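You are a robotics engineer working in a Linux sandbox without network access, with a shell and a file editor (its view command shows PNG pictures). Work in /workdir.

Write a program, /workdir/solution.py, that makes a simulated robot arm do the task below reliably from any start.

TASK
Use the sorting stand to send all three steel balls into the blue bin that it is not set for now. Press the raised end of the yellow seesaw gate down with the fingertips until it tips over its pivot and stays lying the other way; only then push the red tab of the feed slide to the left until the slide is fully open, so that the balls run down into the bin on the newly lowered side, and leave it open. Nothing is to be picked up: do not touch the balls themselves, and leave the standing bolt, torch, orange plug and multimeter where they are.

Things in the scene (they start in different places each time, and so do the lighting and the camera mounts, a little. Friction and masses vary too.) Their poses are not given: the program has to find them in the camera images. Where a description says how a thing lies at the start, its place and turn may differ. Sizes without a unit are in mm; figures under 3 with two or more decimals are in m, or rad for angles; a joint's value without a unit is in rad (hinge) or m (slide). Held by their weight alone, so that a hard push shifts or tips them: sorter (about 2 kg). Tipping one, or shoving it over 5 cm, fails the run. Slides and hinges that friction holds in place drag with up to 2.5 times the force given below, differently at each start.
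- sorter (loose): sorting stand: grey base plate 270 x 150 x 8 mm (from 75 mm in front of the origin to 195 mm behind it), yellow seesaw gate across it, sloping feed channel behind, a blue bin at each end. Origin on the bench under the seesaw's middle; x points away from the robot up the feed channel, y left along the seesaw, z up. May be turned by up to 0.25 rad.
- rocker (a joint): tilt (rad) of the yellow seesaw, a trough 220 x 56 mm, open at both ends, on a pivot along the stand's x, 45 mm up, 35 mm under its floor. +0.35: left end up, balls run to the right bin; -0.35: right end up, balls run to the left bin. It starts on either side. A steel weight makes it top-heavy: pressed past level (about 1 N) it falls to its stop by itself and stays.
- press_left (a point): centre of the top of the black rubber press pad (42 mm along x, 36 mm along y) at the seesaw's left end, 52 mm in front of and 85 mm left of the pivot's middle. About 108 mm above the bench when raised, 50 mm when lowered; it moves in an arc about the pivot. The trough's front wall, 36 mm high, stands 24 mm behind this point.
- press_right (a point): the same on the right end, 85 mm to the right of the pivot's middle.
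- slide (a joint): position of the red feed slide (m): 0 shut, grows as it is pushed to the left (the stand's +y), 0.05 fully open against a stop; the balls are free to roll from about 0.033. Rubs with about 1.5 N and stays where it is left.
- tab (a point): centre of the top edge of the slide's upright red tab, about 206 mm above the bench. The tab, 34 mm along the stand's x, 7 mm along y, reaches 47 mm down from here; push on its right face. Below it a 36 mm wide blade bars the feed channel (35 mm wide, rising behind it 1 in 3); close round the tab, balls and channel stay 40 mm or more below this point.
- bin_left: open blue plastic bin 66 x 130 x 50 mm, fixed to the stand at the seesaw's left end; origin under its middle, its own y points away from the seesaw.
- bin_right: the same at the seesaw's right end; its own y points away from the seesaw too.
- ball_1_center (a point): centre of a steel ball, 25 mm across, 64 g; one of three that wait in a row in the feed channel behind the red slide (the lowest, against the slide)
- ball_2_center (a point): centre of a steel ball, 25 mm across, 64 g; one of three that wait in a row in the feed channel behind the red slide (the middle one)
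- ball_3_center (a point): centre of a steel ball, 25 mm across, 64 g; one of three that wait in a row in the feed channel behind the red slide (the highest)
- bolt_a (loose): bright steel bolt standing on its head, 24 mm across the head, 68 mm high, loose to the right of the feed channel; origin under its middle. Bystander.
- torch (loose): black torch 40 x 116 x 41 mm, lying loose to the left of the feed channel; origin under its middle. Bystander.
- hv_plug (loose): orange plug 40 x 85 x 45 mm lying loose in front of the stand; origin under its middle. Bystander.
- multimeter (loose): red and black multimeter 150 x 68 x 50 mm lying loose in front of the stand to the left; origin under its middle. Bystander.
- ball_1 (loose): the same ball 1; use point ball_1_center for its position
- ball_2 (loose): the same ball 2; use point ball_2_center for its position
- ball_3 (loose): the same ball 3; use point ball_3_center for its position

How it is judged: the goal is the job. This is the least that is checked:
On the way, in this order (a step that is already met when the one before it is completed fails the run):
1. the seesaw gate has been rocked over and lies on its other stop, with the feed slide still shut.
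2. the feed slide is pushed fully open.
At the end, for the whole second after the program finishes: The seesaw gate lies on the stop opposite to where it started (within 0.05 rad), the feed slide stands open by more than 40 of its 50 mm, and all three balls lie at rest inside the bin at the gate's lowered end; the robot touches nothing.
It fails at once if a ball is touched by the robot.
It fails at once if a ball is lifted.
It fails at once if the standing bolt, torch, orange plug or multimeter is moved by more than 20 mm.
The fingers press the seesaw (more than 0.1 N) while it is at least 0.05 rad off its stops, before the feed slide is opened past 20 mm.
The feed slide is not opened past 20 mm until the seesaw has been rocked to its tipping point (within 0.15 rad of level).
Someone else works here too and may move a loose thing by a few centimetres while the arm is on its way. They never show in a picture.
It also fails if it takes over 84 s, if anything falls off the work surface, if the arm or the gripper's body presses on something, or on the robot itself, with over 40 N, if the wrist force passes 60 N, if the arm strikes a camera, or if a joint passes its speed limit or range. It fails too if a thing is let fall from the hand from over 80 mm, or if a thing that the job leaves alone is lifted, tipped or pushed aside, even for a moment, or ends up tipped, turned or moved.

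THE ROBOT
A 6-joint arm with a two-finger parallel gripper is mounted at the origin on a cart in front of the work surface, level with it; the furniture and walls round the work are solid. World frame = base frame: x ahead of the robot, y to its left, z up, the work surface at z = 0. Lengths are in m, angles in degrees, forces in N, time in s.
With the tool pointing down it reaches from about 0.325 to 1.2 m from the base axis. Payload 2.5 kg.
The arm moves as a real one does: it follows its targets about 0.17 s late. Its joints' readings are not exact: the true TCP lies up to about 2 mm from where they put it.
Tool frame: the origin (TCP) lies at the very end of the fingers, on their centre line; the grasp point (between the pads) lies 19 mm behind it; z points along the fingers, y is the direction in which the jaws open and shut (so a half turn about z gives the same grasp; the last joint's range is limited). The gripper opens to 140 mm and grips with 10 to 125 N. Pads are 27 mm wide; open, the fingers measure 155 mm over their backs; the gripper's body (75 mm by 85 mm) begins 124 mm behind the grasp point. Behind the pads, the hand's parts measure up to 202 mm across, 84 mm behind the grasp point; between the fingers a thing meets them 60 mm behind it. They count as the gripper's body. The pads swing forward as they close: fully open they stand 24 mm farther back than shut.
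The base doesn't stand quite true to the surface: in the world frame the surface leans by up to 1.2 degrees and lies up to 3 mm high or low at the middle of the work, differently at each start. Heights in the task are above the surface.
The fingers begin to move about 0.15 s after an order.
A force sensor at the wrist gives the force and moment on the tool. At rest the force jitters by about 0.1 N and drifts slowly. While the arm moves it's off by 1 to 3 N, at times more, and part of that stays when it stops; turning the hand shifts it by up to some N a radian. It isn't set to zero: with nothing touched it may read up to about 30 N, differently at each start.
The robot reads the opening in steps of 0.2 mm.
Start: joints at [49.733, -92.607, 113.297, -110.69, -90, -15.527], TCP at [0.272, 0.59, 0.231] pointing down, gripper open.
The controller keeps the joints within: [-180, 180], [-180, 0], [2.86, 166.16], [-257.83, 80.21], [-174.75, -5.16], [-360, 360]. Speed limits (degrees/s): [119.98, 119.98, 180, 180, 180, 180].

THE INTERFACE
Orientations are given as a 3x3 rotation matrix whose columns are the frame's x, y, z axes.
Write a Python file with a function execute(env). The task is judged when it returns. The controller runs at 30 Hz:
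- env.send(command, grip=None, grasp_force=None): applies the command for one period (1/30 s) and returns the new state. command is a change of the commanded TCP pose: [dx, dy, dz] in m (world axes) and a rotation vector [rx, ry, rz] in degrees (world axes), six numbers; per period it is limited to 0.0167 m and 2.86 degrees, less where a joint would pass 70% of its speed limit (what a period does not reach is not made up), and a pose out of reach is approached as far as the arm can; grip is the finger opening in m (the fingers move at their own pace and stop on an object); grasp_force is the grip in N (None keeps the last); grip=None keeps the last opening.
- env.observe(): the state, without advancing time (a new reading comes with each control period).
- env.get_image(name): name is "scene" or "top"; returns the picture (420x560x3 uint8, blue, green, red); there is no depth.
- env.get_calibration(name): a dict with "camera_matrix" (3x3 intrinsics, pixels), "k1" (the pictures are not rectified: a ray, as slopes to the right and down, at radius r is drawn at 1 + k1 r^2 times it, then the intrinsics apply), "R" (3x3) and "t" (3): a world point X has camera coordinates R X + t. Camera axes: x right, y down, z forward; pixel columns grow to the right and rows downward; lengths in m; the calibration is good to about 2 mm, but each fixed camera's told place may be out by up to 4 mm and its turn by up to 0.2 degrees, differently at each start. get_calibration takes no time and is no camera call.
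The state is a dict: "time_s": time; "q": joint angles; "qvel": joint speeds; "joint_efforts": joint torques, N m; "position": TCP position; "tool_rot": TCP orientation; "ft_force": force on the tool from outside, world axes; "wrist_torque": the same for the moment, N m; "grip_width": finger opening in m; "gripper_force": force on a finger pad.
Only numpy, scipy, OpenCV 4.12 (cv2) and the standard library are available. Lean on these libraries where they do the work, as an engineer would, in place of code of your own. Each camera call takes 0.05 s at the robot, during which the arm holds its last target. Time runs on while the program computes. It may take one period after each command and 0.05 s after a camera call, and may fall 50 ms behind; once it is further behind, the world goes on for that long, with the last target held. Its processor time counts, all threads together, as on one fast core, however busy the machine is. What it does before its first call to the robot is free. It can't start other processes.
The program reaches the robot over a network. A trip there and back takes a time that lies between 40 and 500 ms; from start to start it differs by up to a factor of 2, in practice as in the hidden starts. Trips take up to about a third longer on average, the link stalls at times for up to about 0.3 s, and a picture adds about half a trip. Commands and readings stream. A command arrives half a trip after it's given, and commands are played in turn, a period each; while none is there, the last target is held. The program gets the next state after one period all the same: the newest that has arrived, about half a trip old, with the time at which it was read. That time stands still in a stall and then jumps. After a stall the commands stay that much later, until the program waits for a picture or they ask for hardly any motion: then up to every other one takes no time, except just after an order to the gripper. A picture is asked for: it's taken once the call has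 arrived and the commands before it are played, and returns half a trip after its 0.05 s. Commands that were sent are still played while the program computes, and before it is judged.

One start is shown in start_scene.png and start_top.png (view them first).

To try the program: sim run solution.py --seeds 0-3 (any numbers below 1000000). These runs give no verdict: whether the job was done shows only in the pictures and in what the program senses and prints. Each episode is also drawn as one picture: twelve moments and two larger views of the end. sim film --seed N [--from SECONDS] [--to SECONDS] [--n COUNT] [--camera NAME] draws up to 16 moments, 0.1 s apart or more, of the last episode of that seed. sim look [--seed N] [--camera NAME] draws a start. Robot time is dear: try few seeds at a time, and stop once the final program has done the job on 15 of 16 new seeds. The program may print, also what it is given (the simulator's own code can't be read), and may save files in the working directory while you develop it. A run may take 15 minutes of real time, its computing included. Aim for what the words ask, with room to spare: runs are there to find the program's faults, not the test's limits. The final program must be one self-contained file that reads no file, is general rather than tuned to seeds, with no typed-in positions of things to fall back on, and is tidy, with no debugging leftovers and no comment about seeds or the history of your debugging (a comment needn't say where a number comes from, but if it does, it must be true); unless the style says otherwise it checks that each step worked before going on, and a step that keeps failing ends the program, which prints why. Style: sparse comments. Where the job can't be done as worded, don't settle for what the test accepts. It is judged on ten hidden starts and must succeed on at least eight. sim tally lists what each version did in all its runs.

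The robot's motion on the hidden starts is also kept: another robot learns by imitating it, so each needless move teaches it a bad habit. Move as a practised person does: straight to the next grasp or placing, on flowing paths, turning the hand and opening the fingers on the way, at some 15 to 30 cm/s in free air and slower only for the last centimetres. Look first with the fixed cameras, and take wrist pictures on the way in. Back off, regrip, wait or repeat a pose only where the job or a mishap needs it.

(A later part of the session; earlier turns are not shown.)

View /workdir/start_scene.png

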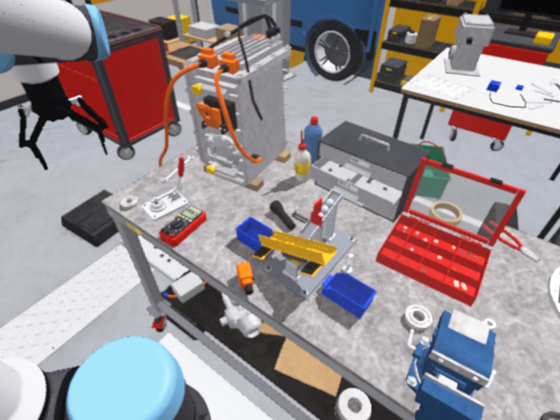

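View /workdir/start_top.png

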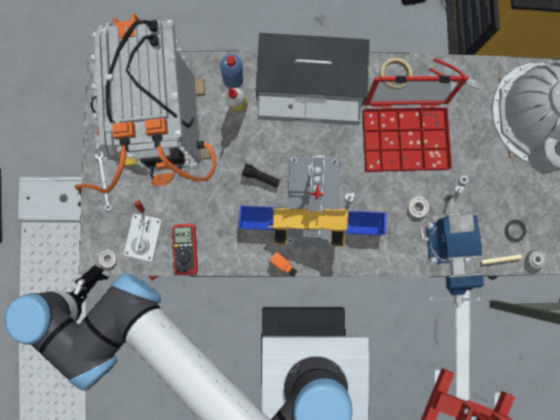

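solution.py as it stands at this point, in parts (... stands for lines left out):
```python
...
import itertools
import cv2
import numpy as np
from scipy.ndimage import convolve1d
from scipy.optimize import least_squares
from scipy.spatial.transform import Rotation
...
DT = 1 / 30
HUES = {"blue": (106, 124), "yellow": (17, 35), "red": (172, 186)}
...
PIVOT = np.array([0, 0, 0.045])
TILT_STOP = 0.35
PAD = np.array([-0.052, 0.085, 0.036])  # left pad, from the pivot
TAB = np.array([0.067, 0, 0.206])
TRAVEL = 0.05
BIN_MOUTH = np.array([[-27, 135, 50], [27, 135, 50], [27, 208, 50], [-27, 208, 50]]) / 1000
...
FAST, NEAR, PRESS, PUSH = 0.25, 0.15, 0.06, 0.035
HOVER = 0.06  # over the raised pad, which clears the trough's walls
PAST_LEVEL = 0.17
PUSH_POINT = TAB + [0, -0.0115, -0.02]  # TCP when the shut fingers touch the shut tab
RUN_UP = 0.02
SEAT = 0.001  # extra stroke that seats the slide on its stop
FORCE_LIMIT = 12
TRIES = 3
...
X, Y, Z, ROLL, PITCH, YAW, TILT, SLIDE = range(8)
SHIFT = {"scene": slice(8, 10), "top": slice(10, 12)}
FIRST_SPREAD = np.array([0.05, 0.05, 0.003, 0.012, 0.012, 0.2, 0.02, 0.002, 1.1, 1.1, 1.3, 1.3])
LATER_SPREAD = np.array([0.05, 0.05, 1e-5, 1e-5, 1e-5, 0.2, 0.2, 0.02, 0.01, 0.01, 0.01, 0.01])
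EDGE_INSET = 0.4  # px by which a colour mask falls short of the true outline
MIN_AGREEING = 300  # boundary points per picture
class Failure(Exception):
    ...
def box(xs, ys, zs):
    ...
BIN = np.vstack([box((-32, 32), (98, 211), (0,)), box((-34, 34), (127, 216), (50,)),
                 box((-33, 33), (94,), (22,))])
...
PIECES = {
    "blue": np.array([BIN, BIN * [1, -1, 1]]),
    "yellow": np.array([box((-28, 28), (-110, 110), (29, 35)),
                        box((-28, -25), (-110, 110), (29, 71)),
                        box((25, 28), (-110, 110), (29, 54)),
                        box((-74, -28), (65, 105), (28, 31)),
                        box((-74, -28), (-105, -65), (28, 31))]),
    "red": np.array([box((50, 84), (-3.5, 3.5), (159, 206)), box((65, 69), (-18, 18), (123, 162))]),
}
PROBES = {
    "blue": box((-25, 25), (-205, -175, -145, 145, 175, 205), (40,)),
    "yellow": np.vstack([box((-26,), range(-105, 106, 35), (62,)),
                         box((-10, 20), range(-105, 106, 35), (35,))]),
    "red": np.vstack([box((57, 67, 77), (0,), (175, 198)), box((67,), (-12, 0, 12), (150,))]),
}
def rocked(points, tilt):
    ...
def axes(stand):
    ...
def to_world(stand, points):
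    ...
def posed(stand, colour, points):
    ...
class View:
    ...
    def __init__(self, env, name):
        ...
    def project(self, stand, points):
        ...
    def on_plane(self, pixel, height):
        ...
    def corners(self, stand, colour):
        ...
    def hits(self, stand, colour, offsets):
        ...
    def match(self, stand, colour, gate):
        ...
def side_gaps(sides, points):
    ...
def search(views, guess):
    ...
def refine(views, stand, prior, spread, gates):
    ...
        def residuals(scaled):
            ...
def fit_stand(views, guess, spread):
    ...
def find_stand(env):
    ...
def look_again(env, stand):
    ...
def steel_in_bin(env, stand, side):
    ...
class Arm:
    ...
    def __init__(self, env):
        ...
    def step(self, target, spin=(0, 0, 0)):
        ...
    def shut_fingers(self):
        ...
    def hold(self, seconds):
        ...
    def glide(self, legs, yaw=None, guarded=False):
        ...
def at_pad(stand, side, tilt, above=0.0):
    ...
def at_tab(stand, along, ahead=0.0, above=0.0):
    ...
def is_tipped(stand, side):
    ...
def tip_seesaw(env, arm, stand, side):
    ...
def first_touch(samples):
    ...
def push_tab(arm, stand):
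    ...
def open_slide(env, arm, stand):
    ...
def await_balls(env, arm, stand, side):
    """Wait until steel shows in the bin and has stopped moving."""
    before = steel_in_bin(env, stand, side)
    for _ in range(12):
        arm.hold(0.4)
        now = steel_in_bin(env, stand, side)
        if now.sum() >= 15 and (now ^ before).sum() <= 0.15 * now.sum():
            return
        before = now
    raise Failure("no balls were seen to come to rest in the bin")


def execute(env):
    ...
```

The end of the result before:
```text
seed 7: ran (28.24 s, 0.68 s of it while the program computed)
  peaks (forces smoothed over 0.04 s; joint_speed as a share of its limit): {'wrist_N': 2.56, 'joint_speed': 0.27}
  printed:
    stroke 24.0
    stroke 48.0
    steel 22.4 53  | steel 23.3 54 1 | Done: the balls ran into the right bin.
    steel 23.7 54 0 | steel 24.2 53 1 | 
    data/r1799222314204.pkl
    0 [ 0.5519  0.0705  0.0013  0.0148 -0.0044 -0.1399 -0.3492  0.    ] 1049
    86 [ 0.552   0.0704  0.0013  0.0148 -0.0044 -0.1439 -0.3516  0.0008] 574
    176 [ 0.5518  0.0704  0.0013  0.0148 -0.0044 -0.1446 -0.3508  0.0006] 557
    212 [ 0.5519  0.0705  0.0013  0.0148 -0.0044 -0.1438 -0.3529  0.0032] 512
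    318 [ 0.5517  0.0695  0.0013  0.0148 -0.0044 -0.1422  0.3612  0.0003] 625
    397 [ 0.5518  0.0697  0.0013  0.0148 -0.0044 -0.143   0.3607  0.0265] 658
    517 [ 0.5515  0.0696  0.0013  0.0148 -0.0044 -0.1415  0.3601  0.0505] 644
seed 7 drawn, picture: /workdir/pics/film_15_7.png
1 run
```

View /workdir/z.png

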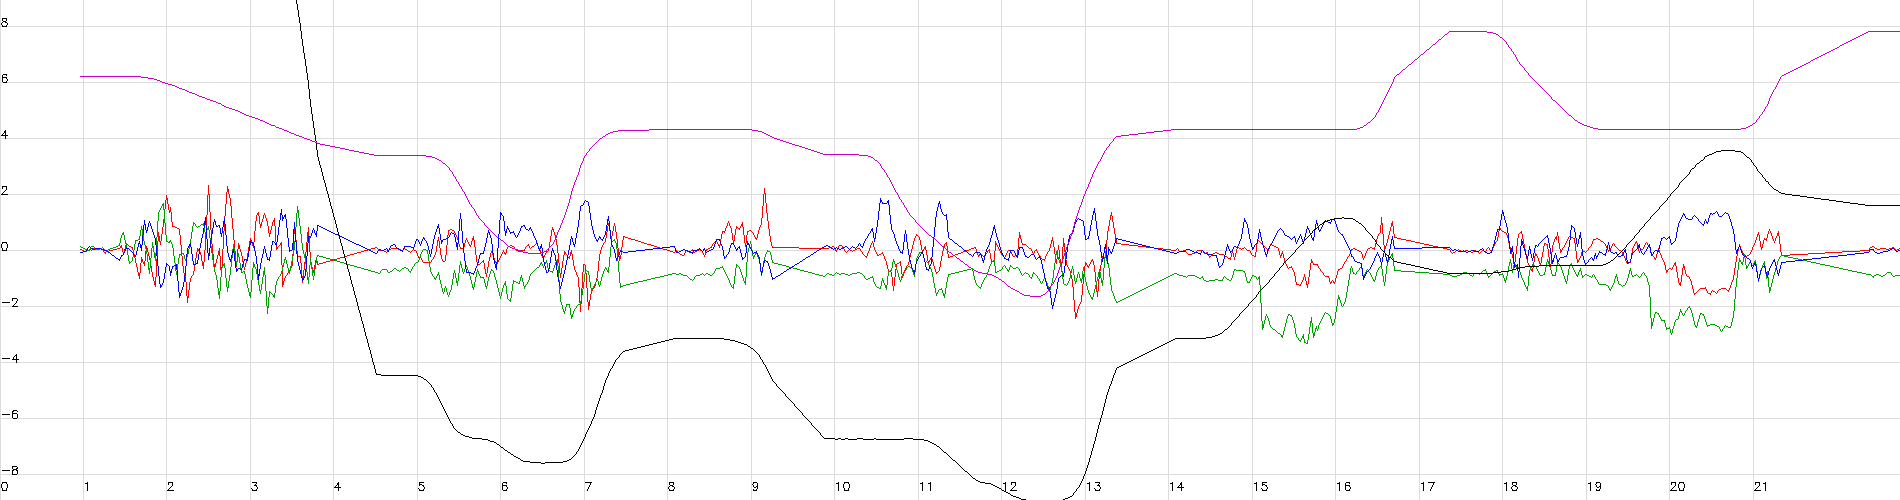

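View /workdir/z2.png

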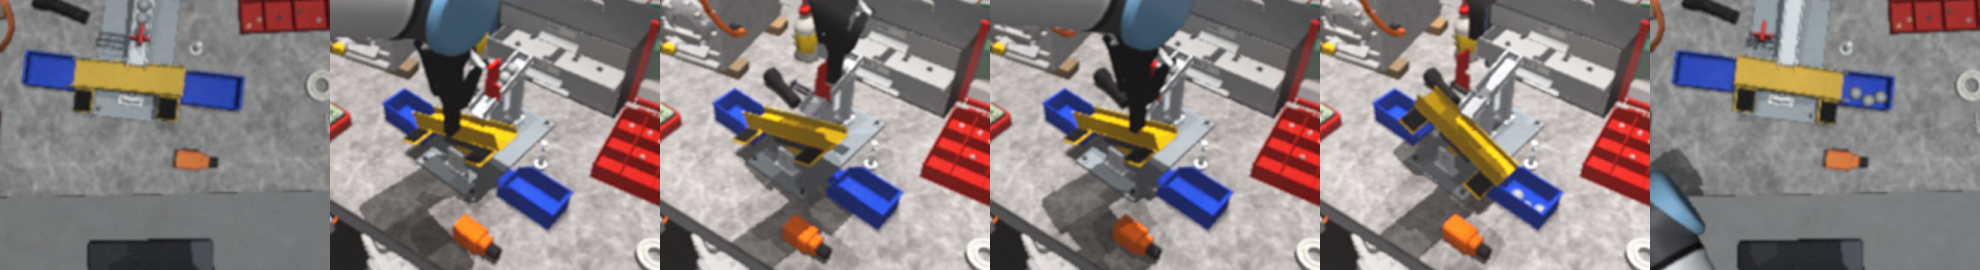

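```bash
cd /workdir; cat solution.py devtail.txt > dev.py; mv data/r* old/; sim run dev.py --seeds 100-107 | grep -v drawn
cat > ends.py <<'E'
import pickle,sys,cv2,numpy as np
T=[]
for f in sys.argv[1:]:
    L=pickle.load(open(f,'rb'))
    t=cv2.resize(cv2.hconcat([L['im'][1][2][130:300,160:410],L['post'][0][130:300,160:410]]),None,fx=2,fy=2,interpolation=cv2.INTER_CUBIC)
    cv2.putText(t,f[-10:],(5,20),0,.7,(0,255,0),2);T.append(t)
cv2.imwrite('z.png',cv2.vconcat([cv2.hconcat(T[i:i+2]) for i in range(0,len(T),2)]))
E
python3 ends.py data/r*
```

View /workdir/z.png

```text
seed 100: ran (20.79 s, 0.44 s of it while the program computed)
  peaks (forces smoothed over 0.04 s; joint_speed as a share of its limit): {'wrist_N': 5.47, 'joint_speed': 0.27}
  printed:
    stroke 54.1
    steel 14.1 202  | steel 15.2 200 4 | Done: the balls ran into the left bin.
    steel 15.8 204 8 | steel 16.5 200 12 | 
    data/r1799222378368.pkl
    0 [ 0.5168  0.0366  0.0032 -0.0092  0.0178 -0.2306  0.3632 -0.0003] 1133
    78 [ 0.5168  0.0364  0.0032 -0.0092  0.0178 -0.2321  0.3617  0.0004] 600
    190 [ 0.5168  0.037   0.0032 -0.0092  0.0178 -0.2338 -0.349   0.    ] 560
    296 [ 0.517   0.0375  0.0032 -0.0092  0.0178 -0.2348 -0.3478  0.0498] 585
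seed 101: ran (21.74 s, 0.44 s of it while the program computed)
  peaks (forces smoothed over 0.04 s; joint_speed as a share of its limit): {'wrist_N': 5.9, 'joint_speed': 0.27}
  printed:
    stroke 48.2
    steel 14.8 84  | steel 16.0 85 1 | Done: the balls ran into the right bin.
    steel 16.6 85 0 | steel 17.3 84 1 | 
    data/r1799222371875.pkl
    0 [ 0.5585  0.0242  0.0006 -0.012  -0.0178  0.0437 -0.3523  0.0002] 1001
    97 [ 0.5586  0.0244  0.0006 -0.012  -0.0178  0.0434 -0.353   0.0002] 485
    203 [ 0.5582  0.024   0.0006 -0.012  -0.0178  0.0472  0.3594  0.0001] 624
    303 [ 0.5583  0.0244  0.0006 -0.012  -0.0178  0.0468  0.3651  0.0506] 606
seed 102: ran (20.56 s, 0.42 s of it while the program computed)
  peaks (forces smoothed over 0.04 s; joint_speed as a share of its limit): {'wrist_N': 4.9, 'joint_speed': 0.26}
  printed:
    stroke 50.3
    steel 13.9 184  | steel 15.0 184 0 | Done: the balls ran into the left bin.
    steel 15.6 184 0 | steel 16.2 186 2 | 
    data/r1799222368793.pkl
    0 [ 0.5691  0.0483  0.0028  0.0082  0.0101 -0.1034  0.3585  0.0004] 1093
    80 [ 0.5689  0.0479  0.0028  0.0082  0.0101 -0.1053  0.3558  0.0009] 608
    191 [ 0.569   0.0486  0.0028  0.0082  0.0101 -0.1085 -0.3454  0.0006] 565
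    294 [ 0.5689  0.049   0.0028  0.0082  0.0101 -0.1087 -0.3433  0.0508] 567
seed 103: ran (18.73 s, 0.41 s of it while the program computed)
  peaks (forces smoothed over 0.04 s; joint_speed as a share of its limit): {'wrist_N': 3.98, 'joint_speed': 0.26}
  printed:
    stroke 50.5
    steel 12.9 207  | steel 13.9 206 1 | Done: the balls ran into the left bin.
    steel 14.4 208 2 | steel 14.9 207 3 | 
    data/r1799222368225.pkl
    0 [ 0.5016  0.1047  0.0004 -0.0015 -0.0021  0.1792  0.3579  0.0007] 1112
    71 [ 0.5017  0.1048  0.0004 -0.0015 -0.0021  0.1776  0.3574  0.0012] 605
    183 [ 0.5015  0.105   0.0004 -0.0015 -0.0021  0.176  -0.3515  0.001 ] 555
    286 [ 0.5014  0.1053  0.0004 -0.0015 -0.0021  0.1759 -0.3454  0.0512] 557
seed 104: ran (19.35 s, 0.45 s of it while the program computed)
  peaks (forces smoothed over 0.04 s; joint_speed as a share of its limit): {'wrist_N': 5.6, 'joint_speed': 0.27}
  printed:
    stroke 50.3
    steel 13.2 169  | steel 14.1 172 3 | Done: the balls ran into the left bin.
    steel 14.7 171 1 | steel 15.2 171 2 | 
    data/r1799222399230.pkl
    0 [ 0.5427  0.0567  0.0012  0.0004  0.0222 -0.1881  0.3599 -0.0004] 1133
    77 [ 0.5427  0.0565  0.0012  0.0004  0.0222 -0.1892  0.3605  0.0002] 615
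    189 [ 0.5425  0.0571  0.0012  0.0004  0.0222 -0.1912 -0.3431  0.0005] 560
    292 [ 0.5426  0.058   0.0012  0.0004  0.0222 -0.1909 -0.3443  0.0495] 582
seed 105: ran (21.53 s, 0.43 s of it while the program computed)
  peaks (forces smoothed over 0.04 s; joint_speed as a share of its limit): {'wrist_N': 4.32, 'joint_speed': 0.26}
  printed:
    stroke 49.3
    steel 14.6 39  | steel 15.7 39 0 | Done: the balls ran into the right bin.
    steel 16.4 39 0 | steel 17.1 39 0 | 
    data/r1799222407578.pkl
    0 [ 0.5766  0.0367  0.0049 -0.0073  0.0089 -0.0016 -0.3488 -0.0002] 1027
    96 [ 0.5766  0.0365  0.0049 -0.0073  0.0089 -0.0024 -0.3511 -0.0002] 496
    201 [ 0.5765  0.0359  0.0049 -0.0073  0.0089 -0.0008  0.3631  0.    ] 644
    302 [ 0.5766  0.0355  0.0049 -0.0073  0.0089  0.0016  0.362   0.0518] 626
seed 106: ran (20.92 s, 0.43 s of it while the program computed)
  peaks (forces smoothed over 0.04 s; joint_speed as a share of its limit): {'wrist_N': 5.53, 'joint_speed': 0.27}
  printed:
    stroke 51.7
    steel 14.4 104  | steel 15.4 104 0 | Done: the balls ran into the right bin.
    steel 15.9 104 0 | steel 16.5 104 0 | 
    data/r1799222405791.pkl
    0 [ 0.5657 -0.0128  0.002   0.0051 -0.0071 -0.0217 -0.3511 -0.0005] 1070
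    101 [ 0.566  -0.013   0.002   0.0051 -0.0071 -0.023  -0.3519 -0.0005] 525
    206 [ 0.5659 -0.0132  0.002   0.0051 -0.0071 -0.0215  0.3509 -0.0001] 649
    309 [ 0.5661 -0.0128  0.002   0.0051 -0.0071 -0.0209  0.3511  0.0503] 650
seed 107: ran (20.15 s, 0.46 s of it while the program computed)
  peaks (forces smoothed over 0.04 s; joint_speed as a share of its limit): {'wrist_N': 5.26, 'joint_speed': 0.28}
  printed:
    stroke 51.6
    steel 13.8 19  | steel 14.8 19 0 | Done: the balls ran into the right bin.
    steel 15.3 19 0 | steel 15.8 19 0 | 
    data/r1799222408958.pkl
    0 [ 0.5321 -0.0091  0.0009 -0.0109  0.012   0.1144 -0.3452 -0.0002] 1050
    100 [ 0.5323 -0.0093  0.0009 -0.0109  0.012   0.1124 -0.3482 -0.0002] 484
    205 [ 0.5324 -0.0095  0.0009 -0.0109  0.012   0.1149  0.3517  0.0003] 643
    308 [ 0.5324 -0.0095  0.0009 -0.0109  0.012   0.1167  0.3518  0.0506] 635
8 run
```

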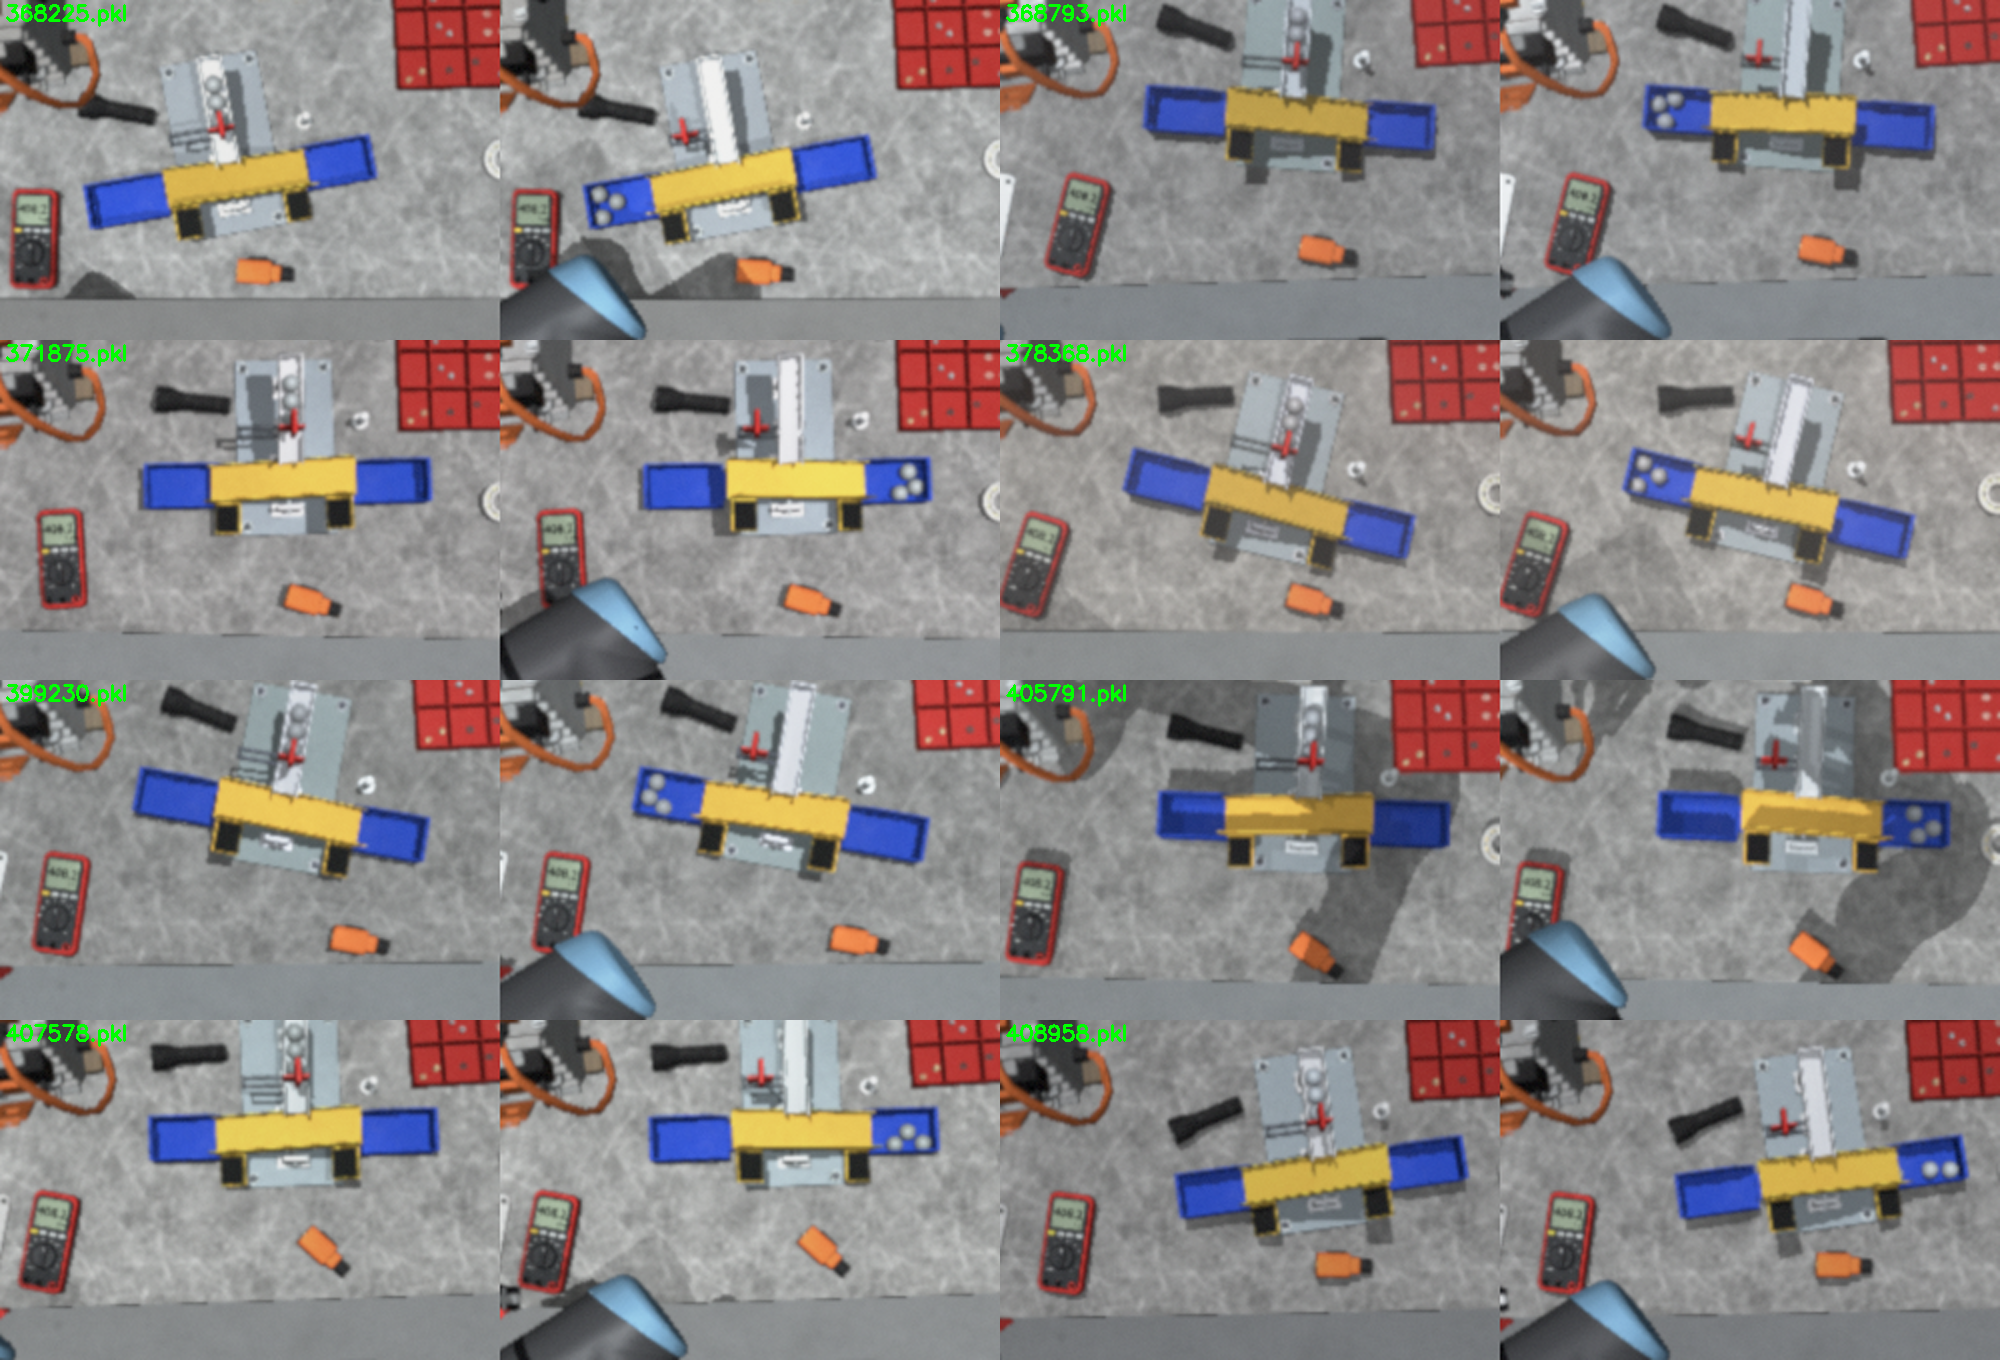

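```bash
cd /workdir; python3 -c "
import pickle,cv2
L=pickle.load(open('data/r1799222408958.pkl','rb'))
a=L['post'][0][170:250,310:410];b=L['im'][4][2][240:320,300:400]
cv2.imwrite('z.png',cv2.resize(cv2.hconcat([a,b]),None,fx=9,fy=9,interpolation=cv2.INTER_CUBIC))"; sim film --seed 107 --from 11.7 --to 13.2 --n 16 --camera scene
```

View /workdir/z.png

```text
picture: /workdir/pics/part_1_107.png
```

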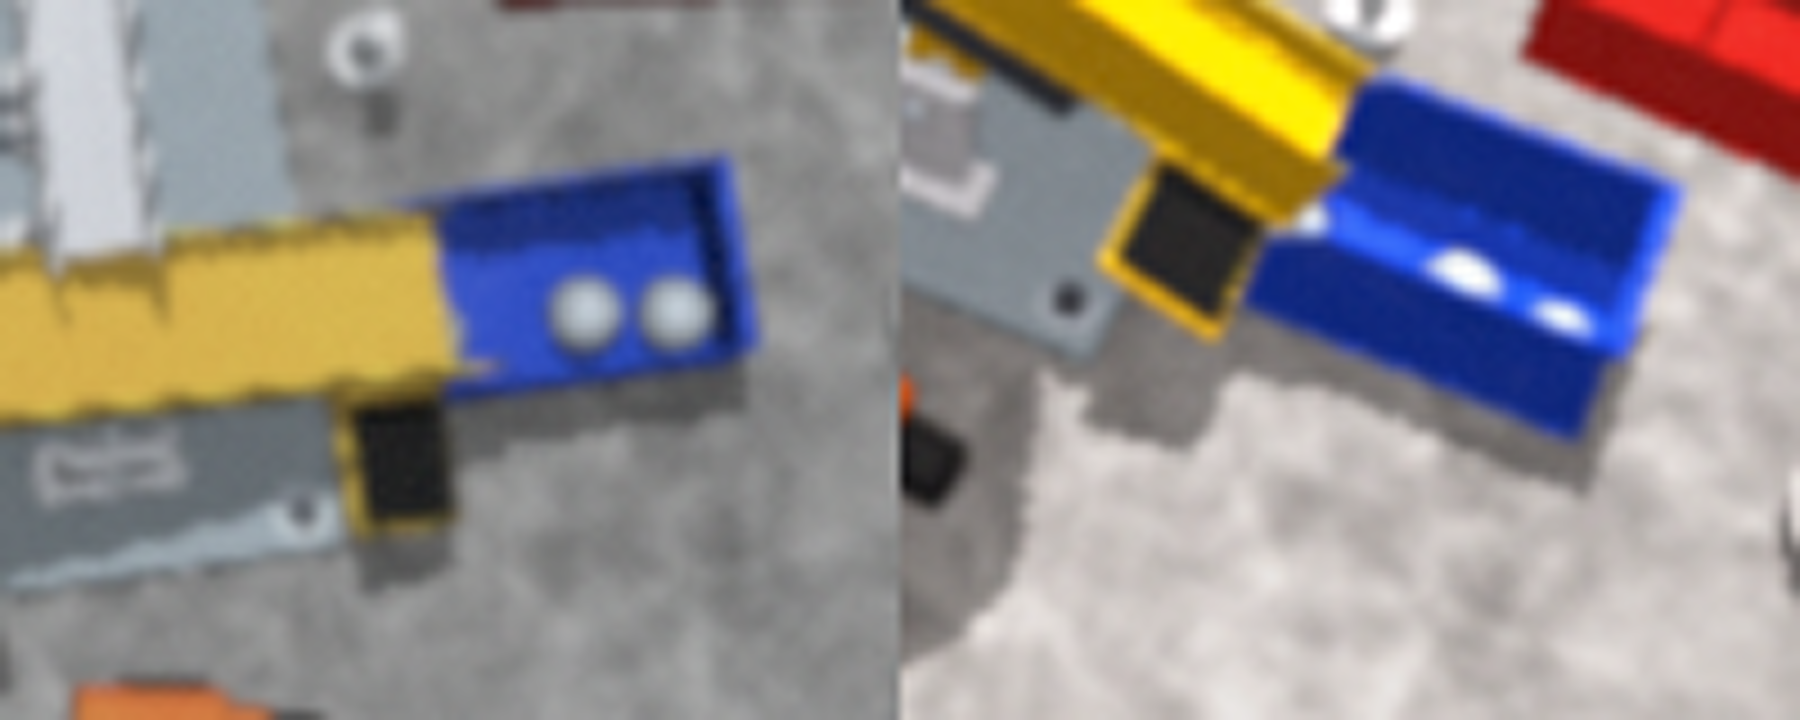

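```bash
cd /workdir; sed -i 's/if now.sum() >= 15 and (now ^ before).sum() <= 0.15 \* now.sum():/if now.sum() >= 6 and (now ^ before).sum() <= 2 + 0.12 * now.sum():/' solution.py
python3 - <<'E'
import pickle,glob,numpy as np,solution as S
for f in sorted(glob.glob('data/r*')):
    L=pickle.load(open(f,'rb'));st=L['fits'][0][1][0]
    class E:
        def get_image(s,n): return L['im'][n=='top'][2]
        def get_calibration(s,n): return L['cal'][n]
    print([int(S.steel_in_bin(E(),st,s).sum()) for s in(1,-1)],end=' ')
E
cat solution.py
```

```text
[0, 0] [0, 0] [0, 0] [12, 0] [0, 0] [0, 0] [0, 0] [0, 0] """Tip the seesaw of the sorting stand, then push its feed slide open."""
import itertools

import cv2
import numpy as np
from scipy.ndimage import convolve1d
from scipy.optimize import least_squares
from scipy.spatial.transform import Rotation

cv2.setNumThreads(1)

DT = 1 / 30
HUES = {"blue": (106, 124), "yellow": (17, 35), "red": (172, 186)}

# Geometry in the stand's frame (m, rad).
PIVOT = np.array([0, 0, 0.045])
TILT_STOP = 0.35
PAD = np.array([-0.052, 0.085, 0.036])  # left pad, from the pivot
TAB = np.array([0.067, 0, 0.206])
TRAVEL = 0.05
BIN_MOUTH = np.array([[-27, 135, 50], [27, 135, 50], [27, 208, 50], [-27, 208, 50]]) / 1000

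# Motion (m, m/s, rad, N).
FAST, NEAR, PRESS, PUSH = 0.25, 0.15, 0.06, 0.035
HOVER = 0.06  # over the raised pad, which clears the trough's walls
PAST_LEVEL = 0.17
PUSH_POINT = TAB + [0, -0.0115, -0.02]  # TCP when the shut fingers touch the shut tab
RUN_UP = 0.02
SEAT = 0.001  # extra stroke that seats the slide on its stop
FORCE_LIMIT = 12
TRIES = 3

# Layout of the fitted parameters; SHIFT is each camera's pointing error in pixels.
X, Y, Z, ROLL, PITCH, YAW, TILT, SLIDE = range(8)
SHIFT = {"scene": slice(8, 10), "top": slice(10, 12)}
FIRST_SPREAD = np.array([0.05, 0.05, 0.003, 0.012, 0.012, 0.2, 0.02, 0.002, 1.1, 1.1, 1.3, 1.3])
LATER_SPREAD = np.array([0.05, 0.05, 1e-5, 1e-5, 1e-5, 0.2, 0.2, 0.02, 0.01, 0.01, 0.01, 0.01])
EDGE_INSET = 0.4  # px by which a colour mask falls short of the true outline
MIN_AGREEING = 300  # boundary points per picture


class Failure(Exception):
    pass


def box(xs, ys, zs):
    """Grid of points in m from coordinates in mm."""
    return np.array(list(itertools.product(xs, ys, zs))) / 1000


BIN = np.vstack([box((-32, 32), (98, 211), (0,)), box((-34, 34), (127, 216), (50,)),
                 box((-33, 33), (94,), (22,))])
# Convex pieces by colour; the yellow ones are given from the pivot.
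PIECES = {
    "blue": np.array([BIN, BIN * [1, -1, 1]]),
    "yellow": np.array([box((-28, 28), (-110, 110), (29, 35)),
                        box((-28, -25), (-110, 110), (29, 71)),
                        box((25, 28), (-110, 110), (29, 54)),
                        box((-74, -28), (65, 105), (28, 31)),
                        box((-74, -28), (-105, -65), (28, 31))]),
    "red": np.array([box((50, 84), (-3.5, 3.5), (159, 206)), box((65, 69), (-18, 18), (123, 162))]),
}
PROBES = {
    "blue": box((-25, 25), (-205, -175, -145, 145, 175, 205), (40,)),
    "yellow": np.vstack([box((-26,), range(-105, 106, 35), (62,)),
                         box((-10, 20), range(-105, 106, 35), (35,))]),
    "red": np.vstack([box((57, 67, 77), (0,), (175, 198)), box((67,), (-12, 0, 12), (150,))]),
}


def rocked(points, tilt):
    return points @ cv2.Rodrigues(np.array([tilt, 0.0, 0.0]))[0].T + PIVOT


def axes(stand):
    return cv2.Rodrigues(stand[ROLL:YAW + 1])[0]


def to_world(stand, points):
    return points @ axes(stand).T + stand[:3]


def posed(stand, colour, points):
    """World place of points on the bins (blue), the seesaw (yellow) or the slide (red)."""
    if colour == "yellow":
        points = rocked(points, stand[TILT])
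    elif colour == "red":
        points = points + [0, stand[SLIDE], 0]
    return to_world(stand, points)


class View:
    """One picture with its calibration and colour masks."""

    def __init__(self, env, name):
        self.name = name
        self.image = env.get_image(name)
        self.cal = env.get_calibration(name)
        hue, saturation, value = cv2.split(cv2.cvtColor(self.image, cv2.COLOR_BGR2HSV))
        chroma = cv2.multiply(saturation, value, scale=1 / 255)
        self.masks = {}
        for colour, (low, high) in HUES.items():
            level = chroma * (((hue >= low) & (hue <= high)) | (hue <= high - 180))
            floor = cv2.convertScaleAbs(cv2.dilate(level, None), alpha=0.4)
            self.masks[colour] = (level > 35) & (level > floor) & (saturation > 70)

    def project(self, stand, points):
        rays = points @ self.cal["R"].T + self.cal["t"]
        rays = rays[..., :2] / rays[..., 2:]
        rays *= 1 + self.cal["k1"] * np.sum(rays ** 2, axis=-1, keepdims=True)
        matrix = self.cal["camera_matrix"]
        return rays * np.diag(matrix)[:2] + matrix[:2, 2] + stand[SHIFT[self.name]]

    def on_plane(self, pixel, height):
        ray = cv2.undistortPoints(np.reshape(pixel, (1, 1, 2)), self.cal["camera_matrix"],
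                                  np.array([self.cal["k1"], 0, 0, 0])).ravel()
        ray = np.append(ray, 1) @ self.cal["R"]
        centre = -self.cal["t"] @ self.cal["R"]
        return centre + ray * (height - centre[2]) / ray[2]

    def corners(self, stand, colour):
        return self.project(stand, posed(stand, colour, PIECES[colour]))

    def hits(self, stand, colour, offsets):
        """For each world offset of the stand, how many probe points fall on their colour."""
        pixels = self.project(stand, posed(stand, colour, PROBES[colour]) + offsets[:, None])
        mask = self.masks[colour].view(np.uint8)
        return cv2.remap(mask, pixels.astype(np.float32), None, cv2.INTER_NEAREST).sum(axis=1, dtype=int)

    def match(self, stand, colour, gate):
        """Pair the colour's boundary points with the model's outline where that is within the gate."""
        pieces = self.corners(stand, colour)
        low = np.maximum(pieces.min(axis=(0, 1)) - gate - 1, 0).astype(int)
        high = np.maximum(pieces.max(axis=(0, 1)) + gate + 2, 0).astype(int)
        mask = self.masks[colour][low[1]:high[1], low[0]:high[0]].astype(np.int8)
        points, outward = [], []
        for axis, step in ((1, np.array([1, 0])), (0, np.array([0, 1]))):
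            change = np.diff(mask, axis=axis)
            rows, cols = np.nonzero(change)
            points.append(np.column_stack([cols, rows]) + low + step / 2)
            outward.append(-change[rows, cols, None] * step)
        points, outward = np.vstack(points), np.vstack(outward)

        gap, ends = np.full(len(points), np.inf), np.zeros((len(points), 2), int)
        for index, piece in enumerate(pieces):
            hull = cv2.convexHull(piece.astype(np.float32), returnPoints=False).ravel()
            sides = np.column_stack([hull, np.roll(hull, -1)])
            gaps, _ = side_gaps(piece[sides], points[:, None])
            closer = gaps.max(axis=1) < gap
            gap[closer] = gaps.max(axis=1)[closer]
            ends[closer] = sides[gaps.argmax(axis=1)[closer]] + index * len(piece)
        _, normals = side_gaps(pieces.reshape(-1, 2)[ends], points)
        keep = (np.abs(gap) < gate) & (np.sum(normals * outward, axis=1) > 0)
        return points[keep], ends[keep], gap[keep]


def side_gaps(sides, points):
    """Signed distance of boundary points outside the sides of an outline, and the sides' normals."""
    normals = (sides[:, 1] - sides[:, 0])[:, ::-1] * [1, -1]
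    normals /= np.linalg.norm(normals, axis=1, keepdims=True) + 1e-9
    return np.sum((points - sides[:, 0]) * normals, axis=-1) + EDGE_INSET, normals


def search(views, guess):
    """Coarse pose near a guess, with the guess's tilt."""
    steps = np.arange(-0.07, 0.071, 0.01)
    offsets = np.array(list(itertools.product(steps, steps, [0])))
    found = []
    for yaw in np.arange(-0.42, 0.43, 0.06):
        stand = guess.copy()
        stand[YAW] = yaw
        score = sum(view.hits(stand, colour, offsets) for view in views for colour in ("blue", "yellow"))
        stand[:3] += offsets[score == score.max()].mean(axis=0)
        found.append((score.max(), stand))
    return max(found, key=lambda item: item[0])


def refine(views, stand, prior, spread, gates):
    """Fit the model's outline to the colour boundaries; also counts the points that agree."""
    for gate in gates:
        pairs = [(view, colour, *view.match(stand, colour, gate)) for view in views for colour in PIECES]

        def residuals(scaled):
            trial = prior + scaled * spread
            rows = [scaled]
            for view, colour, points, ends, gap in pairs:
                sides = view.corners(trial, colour).reshape(-1, 2)[ends]
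                rows.append(side_gaps(sides, points)[0] / np.hypot(1, 2.5 * gap / gate))
            return np.concatenate(rows)

        stand = prior + spread * least_squares(residuals, (stand - prior) / spread, max_nfev=2).x
    return stand, sum(np.count_nonzero(np.abs(pair[-1]) < 0.8) for pair in pairs)


def fit_stand(views, guess, spread):
    """Fit both lies of the seesaw, keep the better one, and read the slide."""
    fits = []
    for tilt in (TILT_STOP, -TILT_STOP):
        prior = guess.copy()
        prior[TILT] = tilt
        _, stand = search(views, prior)
        fits.append((*refine(views, stand, prior, spread, (6, 4, 2.5)), prior))
    stand, _, prior = max(fits, key=lambda fit: fit[1])
    stand[SLIDE] = 0
    slides = np.linspace(-0.01, TRAVEL + 0.01, 36)
    score = sum(view.hits(stand, "red", np.outer(slides, axes(stand)[:, 1])) for view in views)
    stand[SLIDE] = slides[score == score.max()].mean()
    return refine(views, stand, prior, spread, (3, 2, 1.5))


def find_stand(env):
    """First look with both cameras, starting from the trough-sized yellow patch that matches best."""
    for _ in range(TRIES):
        views = [View(env, "scene"), View(env, "top")]
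        top = views[1]
        _, _, stats, centres = cv2.connectedComponentsWithStats(top.masks["yellow"].view(np.uint8))
        found = []
        for area, centre in zip(stats[1:, cv2.CC_STAT_AREA], centres[1:]):
            if 500 < area < 3500:
                guess = np.zeros(len(FIRST_SPREAD))
                guess[[X, Y]] = top.on_plane(centre, 0.08)[:2]
                found.append(search(views, guess))
        if found:
            stand, agreeing = fit_stand(views, max(found, key=lambda item: item[0])[1], FIRST_SPREAD)
            if agreeing >= MIN_AGREEING * len(views):
                return stand
    raise Failure("the sorting stand was not found")


def look_again(env, stand):
    """Update place, seesaw and slide from the scene camera, which sees under the arm."""
    for _ in range(TRIES):
        update, agreeing = fit_stand([View(env, "scene")], stand, LATER_SPREAD)
        if agreeing >= MIN_AGREEING:
            return update
    raise Failure("lost sight of the sorting stand")


def steel_in_bin(env, stand, side):
    """Mask of the colourless pixels in a bin; from above, the forearm hides the right one."""
    view = View(env, "top" if side > 0 else "scene")
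    outline = view.project(stand, to_world(stand, BIN_MOUTH * [1, side, 1]))
    mouth = cv2.fillConvexPoly(np.zeros(view.image.shape[:2], np.uint8), np.rint(outline).astype(np.int32), 1)
    return (mouth > 0) & (cv2.cvtColor(view.image, cv2.COLOR_BGR2HSV)[..., 1] < 110)


class Arm:
    """Keeps the commanded pose and streams smooth moves."""

    def __init__(self, env):
        self.env = env
        self.state = env.observe()
        self.target = np.array(self.state["position"])
        self.turn = Rotation.from_matrix(self.state["tool_rot"])

    def step(self, target, spin=(0, 0, 0)):
        self.state = self.env.send(np.append(target - self.target, spin))
        self.target = target

    def shut_fingers(self):
        self.state = self.env.send(np.zeros(6), grip=0.0, grasp_force=30)

    def hold(self, seconds):
        for _ in range(round(seconds / DT)):
            self.step(self.target)

    def glide(self, legs, yaw=None, guarded=False):
        """Follow (point, speed) legs with rounded corners, turning the hand to yaw on the way.

        A guarded move ends early when the hand meets something hard.
        """
        path = [self.target]
        for point, speed in legs:
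            count = max(1, int(np.ceil(np.linalg.norm(point - path[-1]) / speed / DT)))
            path.extend(np.linspace(path[-1], point, count + 1)[1:])
        window = np.hanning(17)[1:-1]
        path = np.pad(path, ((len(window) // 2,), (0,)), "edge")
        path = convolve1d(path, window / window.sum(), axis=0, mode="nearest")[1:]
        turn = self.turn if yaw is None else Rotation.from_euler("xz", [np.pi, yaw])
        spin = (turn * self.turn.inv()).as_rotvec(degrees=True)
        shares = np.hanning(len(path) + 2)[1:-1]
        free = self.env.observe()["ft_force"]
        for point, share in zip(path, shares / shares.sum()):
            self.step(point, spin * share)
            self.turn = Rotation.from_rotvec(spin * share, degrees=True) * self.turn
            if guarded and np.linalg.norm(self.state["ft_force"] - free) > FORCE_LIMIT:
                return


def at_pad(stand, side, tilt, above=0.0):
    """TCP on one side's pad when raised by tilt, a little forward to stay off the trough's wall."""
    return to_world(stand, rocked(PAD * [1, side, 1], side * tilt) + [-0.004, 0, above])


def at_tab(stand, along, ahead=0.0, above=0.0):
    return to_world(stand, PUSH_POINT + [-ahead, along, above])


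def is_tipped(stand, side):
    return abs(stand[TILT] + side * TILT_STOP) < 0.08


def tip_seesaw(env, arm, stand, side):
    """Press the raised pad along its arc past level; ends beside the tab."""
    way_in = []
    for _ in range(TRIES):
        arm.glide(way_in + [(at_pad(stand, side, TILT_STOP, HOVER), FAST)], stand[YAW])
        seen = look_again(env, stand)
        moved = np.linalg.norm(seen[:3] - stand[:3]) > 0.008
        stand = seen
        if env.observe()["grip_width"] > 0.005:
            raise Failure("the fingers did not shut")
        legs = [(at_pad(stand, side, TILT_STOP, HOVER - 0.008), NEAR)] if moved else []
        legs.append((at_pad(stand, side, TILT_STOP, 0.018), NEAR))
        legs += [(at_pad(stand, side, tilt), PRESS) for tilt in (TILT_STOP, 0, -PAST_LEVEL)]
        arm.glide(legs, stand[YAW], guarded=True)

        in_front = at_tab(stand, -RUN_UP - 0.005, ahead=0.055)
        arm.glide([(arm.target + [0, 0, 0.075], FAST), (in_front, FAST), (at_tab(stand, -RUN_UP), NEAR)])
        stand = look_again(env, stand)
        if is_tipped(stand, side):
            return stand
        way_in = [(in_front, NEAR)]
    raise Failure("the seesaw does not stay tipped over")


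def first_touch(samples):
    """Where the resisting force steps up in a list of (stroke, force), or None."""
    if len(samples) < 9:
        return None
    stroke, force = np.transpose(samples)
    splits = range(4, len(force) - 3)
    split = min(splits, key=lambda k: k * force[:k].var() + (len(force) - k) * force[k:].var())
    if np.median(force[split:]) - np.median(force[:split]) < 0.9:
        return None
    return stroke[split - 1:split + 1].mean()


def push_tab(arm, stand):
    """Push the slide up to its stop.

    Force readings come too late to halt at the stop without shoving the stand, so the stroke is
    measured from where the fingers are felt to meet the tab.
    """
    left = axes(stand)[:, 1]
    origin = at_tab(stand, 0)
    opened = stand[SLIDE] if stand[SLIDE] > 0.005 else 0.0
    stroke = (arm.target - origin) @ left
    aside = arm.target - origin - stroke * left
    free = arm.env.observe()["ft_force"]
    samples, speed, end, resting = {}, 0.0, TRAVEL, 0
    while resting < 5 and np.linalg.norm(arm.state["ft_force"] - free) < FORCE_LIMIT:
        remaining = max(end - stroke, 0)
        speed = min(PUSH, speed + 0.2 * DT, np.sqrt(0.2 * remaining), remaining / DT)
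        stroke += speed * DT
        resting = resting + 1 if remaining < 1e-5 else 0
        aside *= 0.85
        arm.step(origin + stroke * left + aside)
        reached = (arm.state["position"] - origin) @ left
        if abs(reached - opened) < 0.015:
            samples[arm.state["time_s"]] = reached, -arm.state["ft_force"] @ left
            touch = first_touch(list(samples.values()))
            end = TRAVEL if touch is None else touch - opened + TRAVEL + SEAT
    return stroke


def open_slide(env, arm, stand):
    """Push from beside the tab; ends clear above it."""
    for attempt in range(TRIES):
        if attempt:
            beside = stand[SLIDE] - RUN_UP
            arm.glide([(at_tab(stand, beside, above=0.04), NEAR), (at_tab(stand, beside), PRESS)], stand[YAW])
        stroke = push_tab(arm, stand)
        arm.glide([(at_tab(stand, stroke - 0.012, above=0.005), NEAR),
                   (at_tab(stand, stroke - 0.02, above=0.07), NEAR)])
        stand = look_again(env, stand)
        if stand[SLIDE] > TRAVEL - 0.004:
            return stand
    raise Failure(f"the slide is only {stand[SLIDE] * 1000:.0f} mm open")


def await_balls(env, arm, stand, side):
    """Wait until steel shows in the bin and has stopped moving."""
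    before = steel_in_bin(env, stand, side)
    for _ in range(12):
        arm.hold(0.4)
        now = steel_in_bin(env, stand, side)
        if now.sum() >= 6 and (now ^ before).sum() <= 2 + 0.12 * now.sum():
            return
        before = now
    raise Failure("no balls were seen to come to rest in the bin")


def execute(env):
    try:
        stand = find_stand(env)
        side = np.sign(stand[TILT])  # the raised end: 1 left, -1 right
        arm = Arm(env)
        arm.shut_fingers()
        stand = tip_seesaw(env, arm, stand, side)
        stand = open_slide(env, arm, stand)
        if not is_tipped(stand, side):
            raise Failure("the seesaw has left its stop")
        await_balls(env, arm, stand, side)
        print(f"Done: the balls ran into the {'left' if side > 0 else 'right'} bin.")
    except Failure as reason:
        print(f"Stopped: {reason}.")
```

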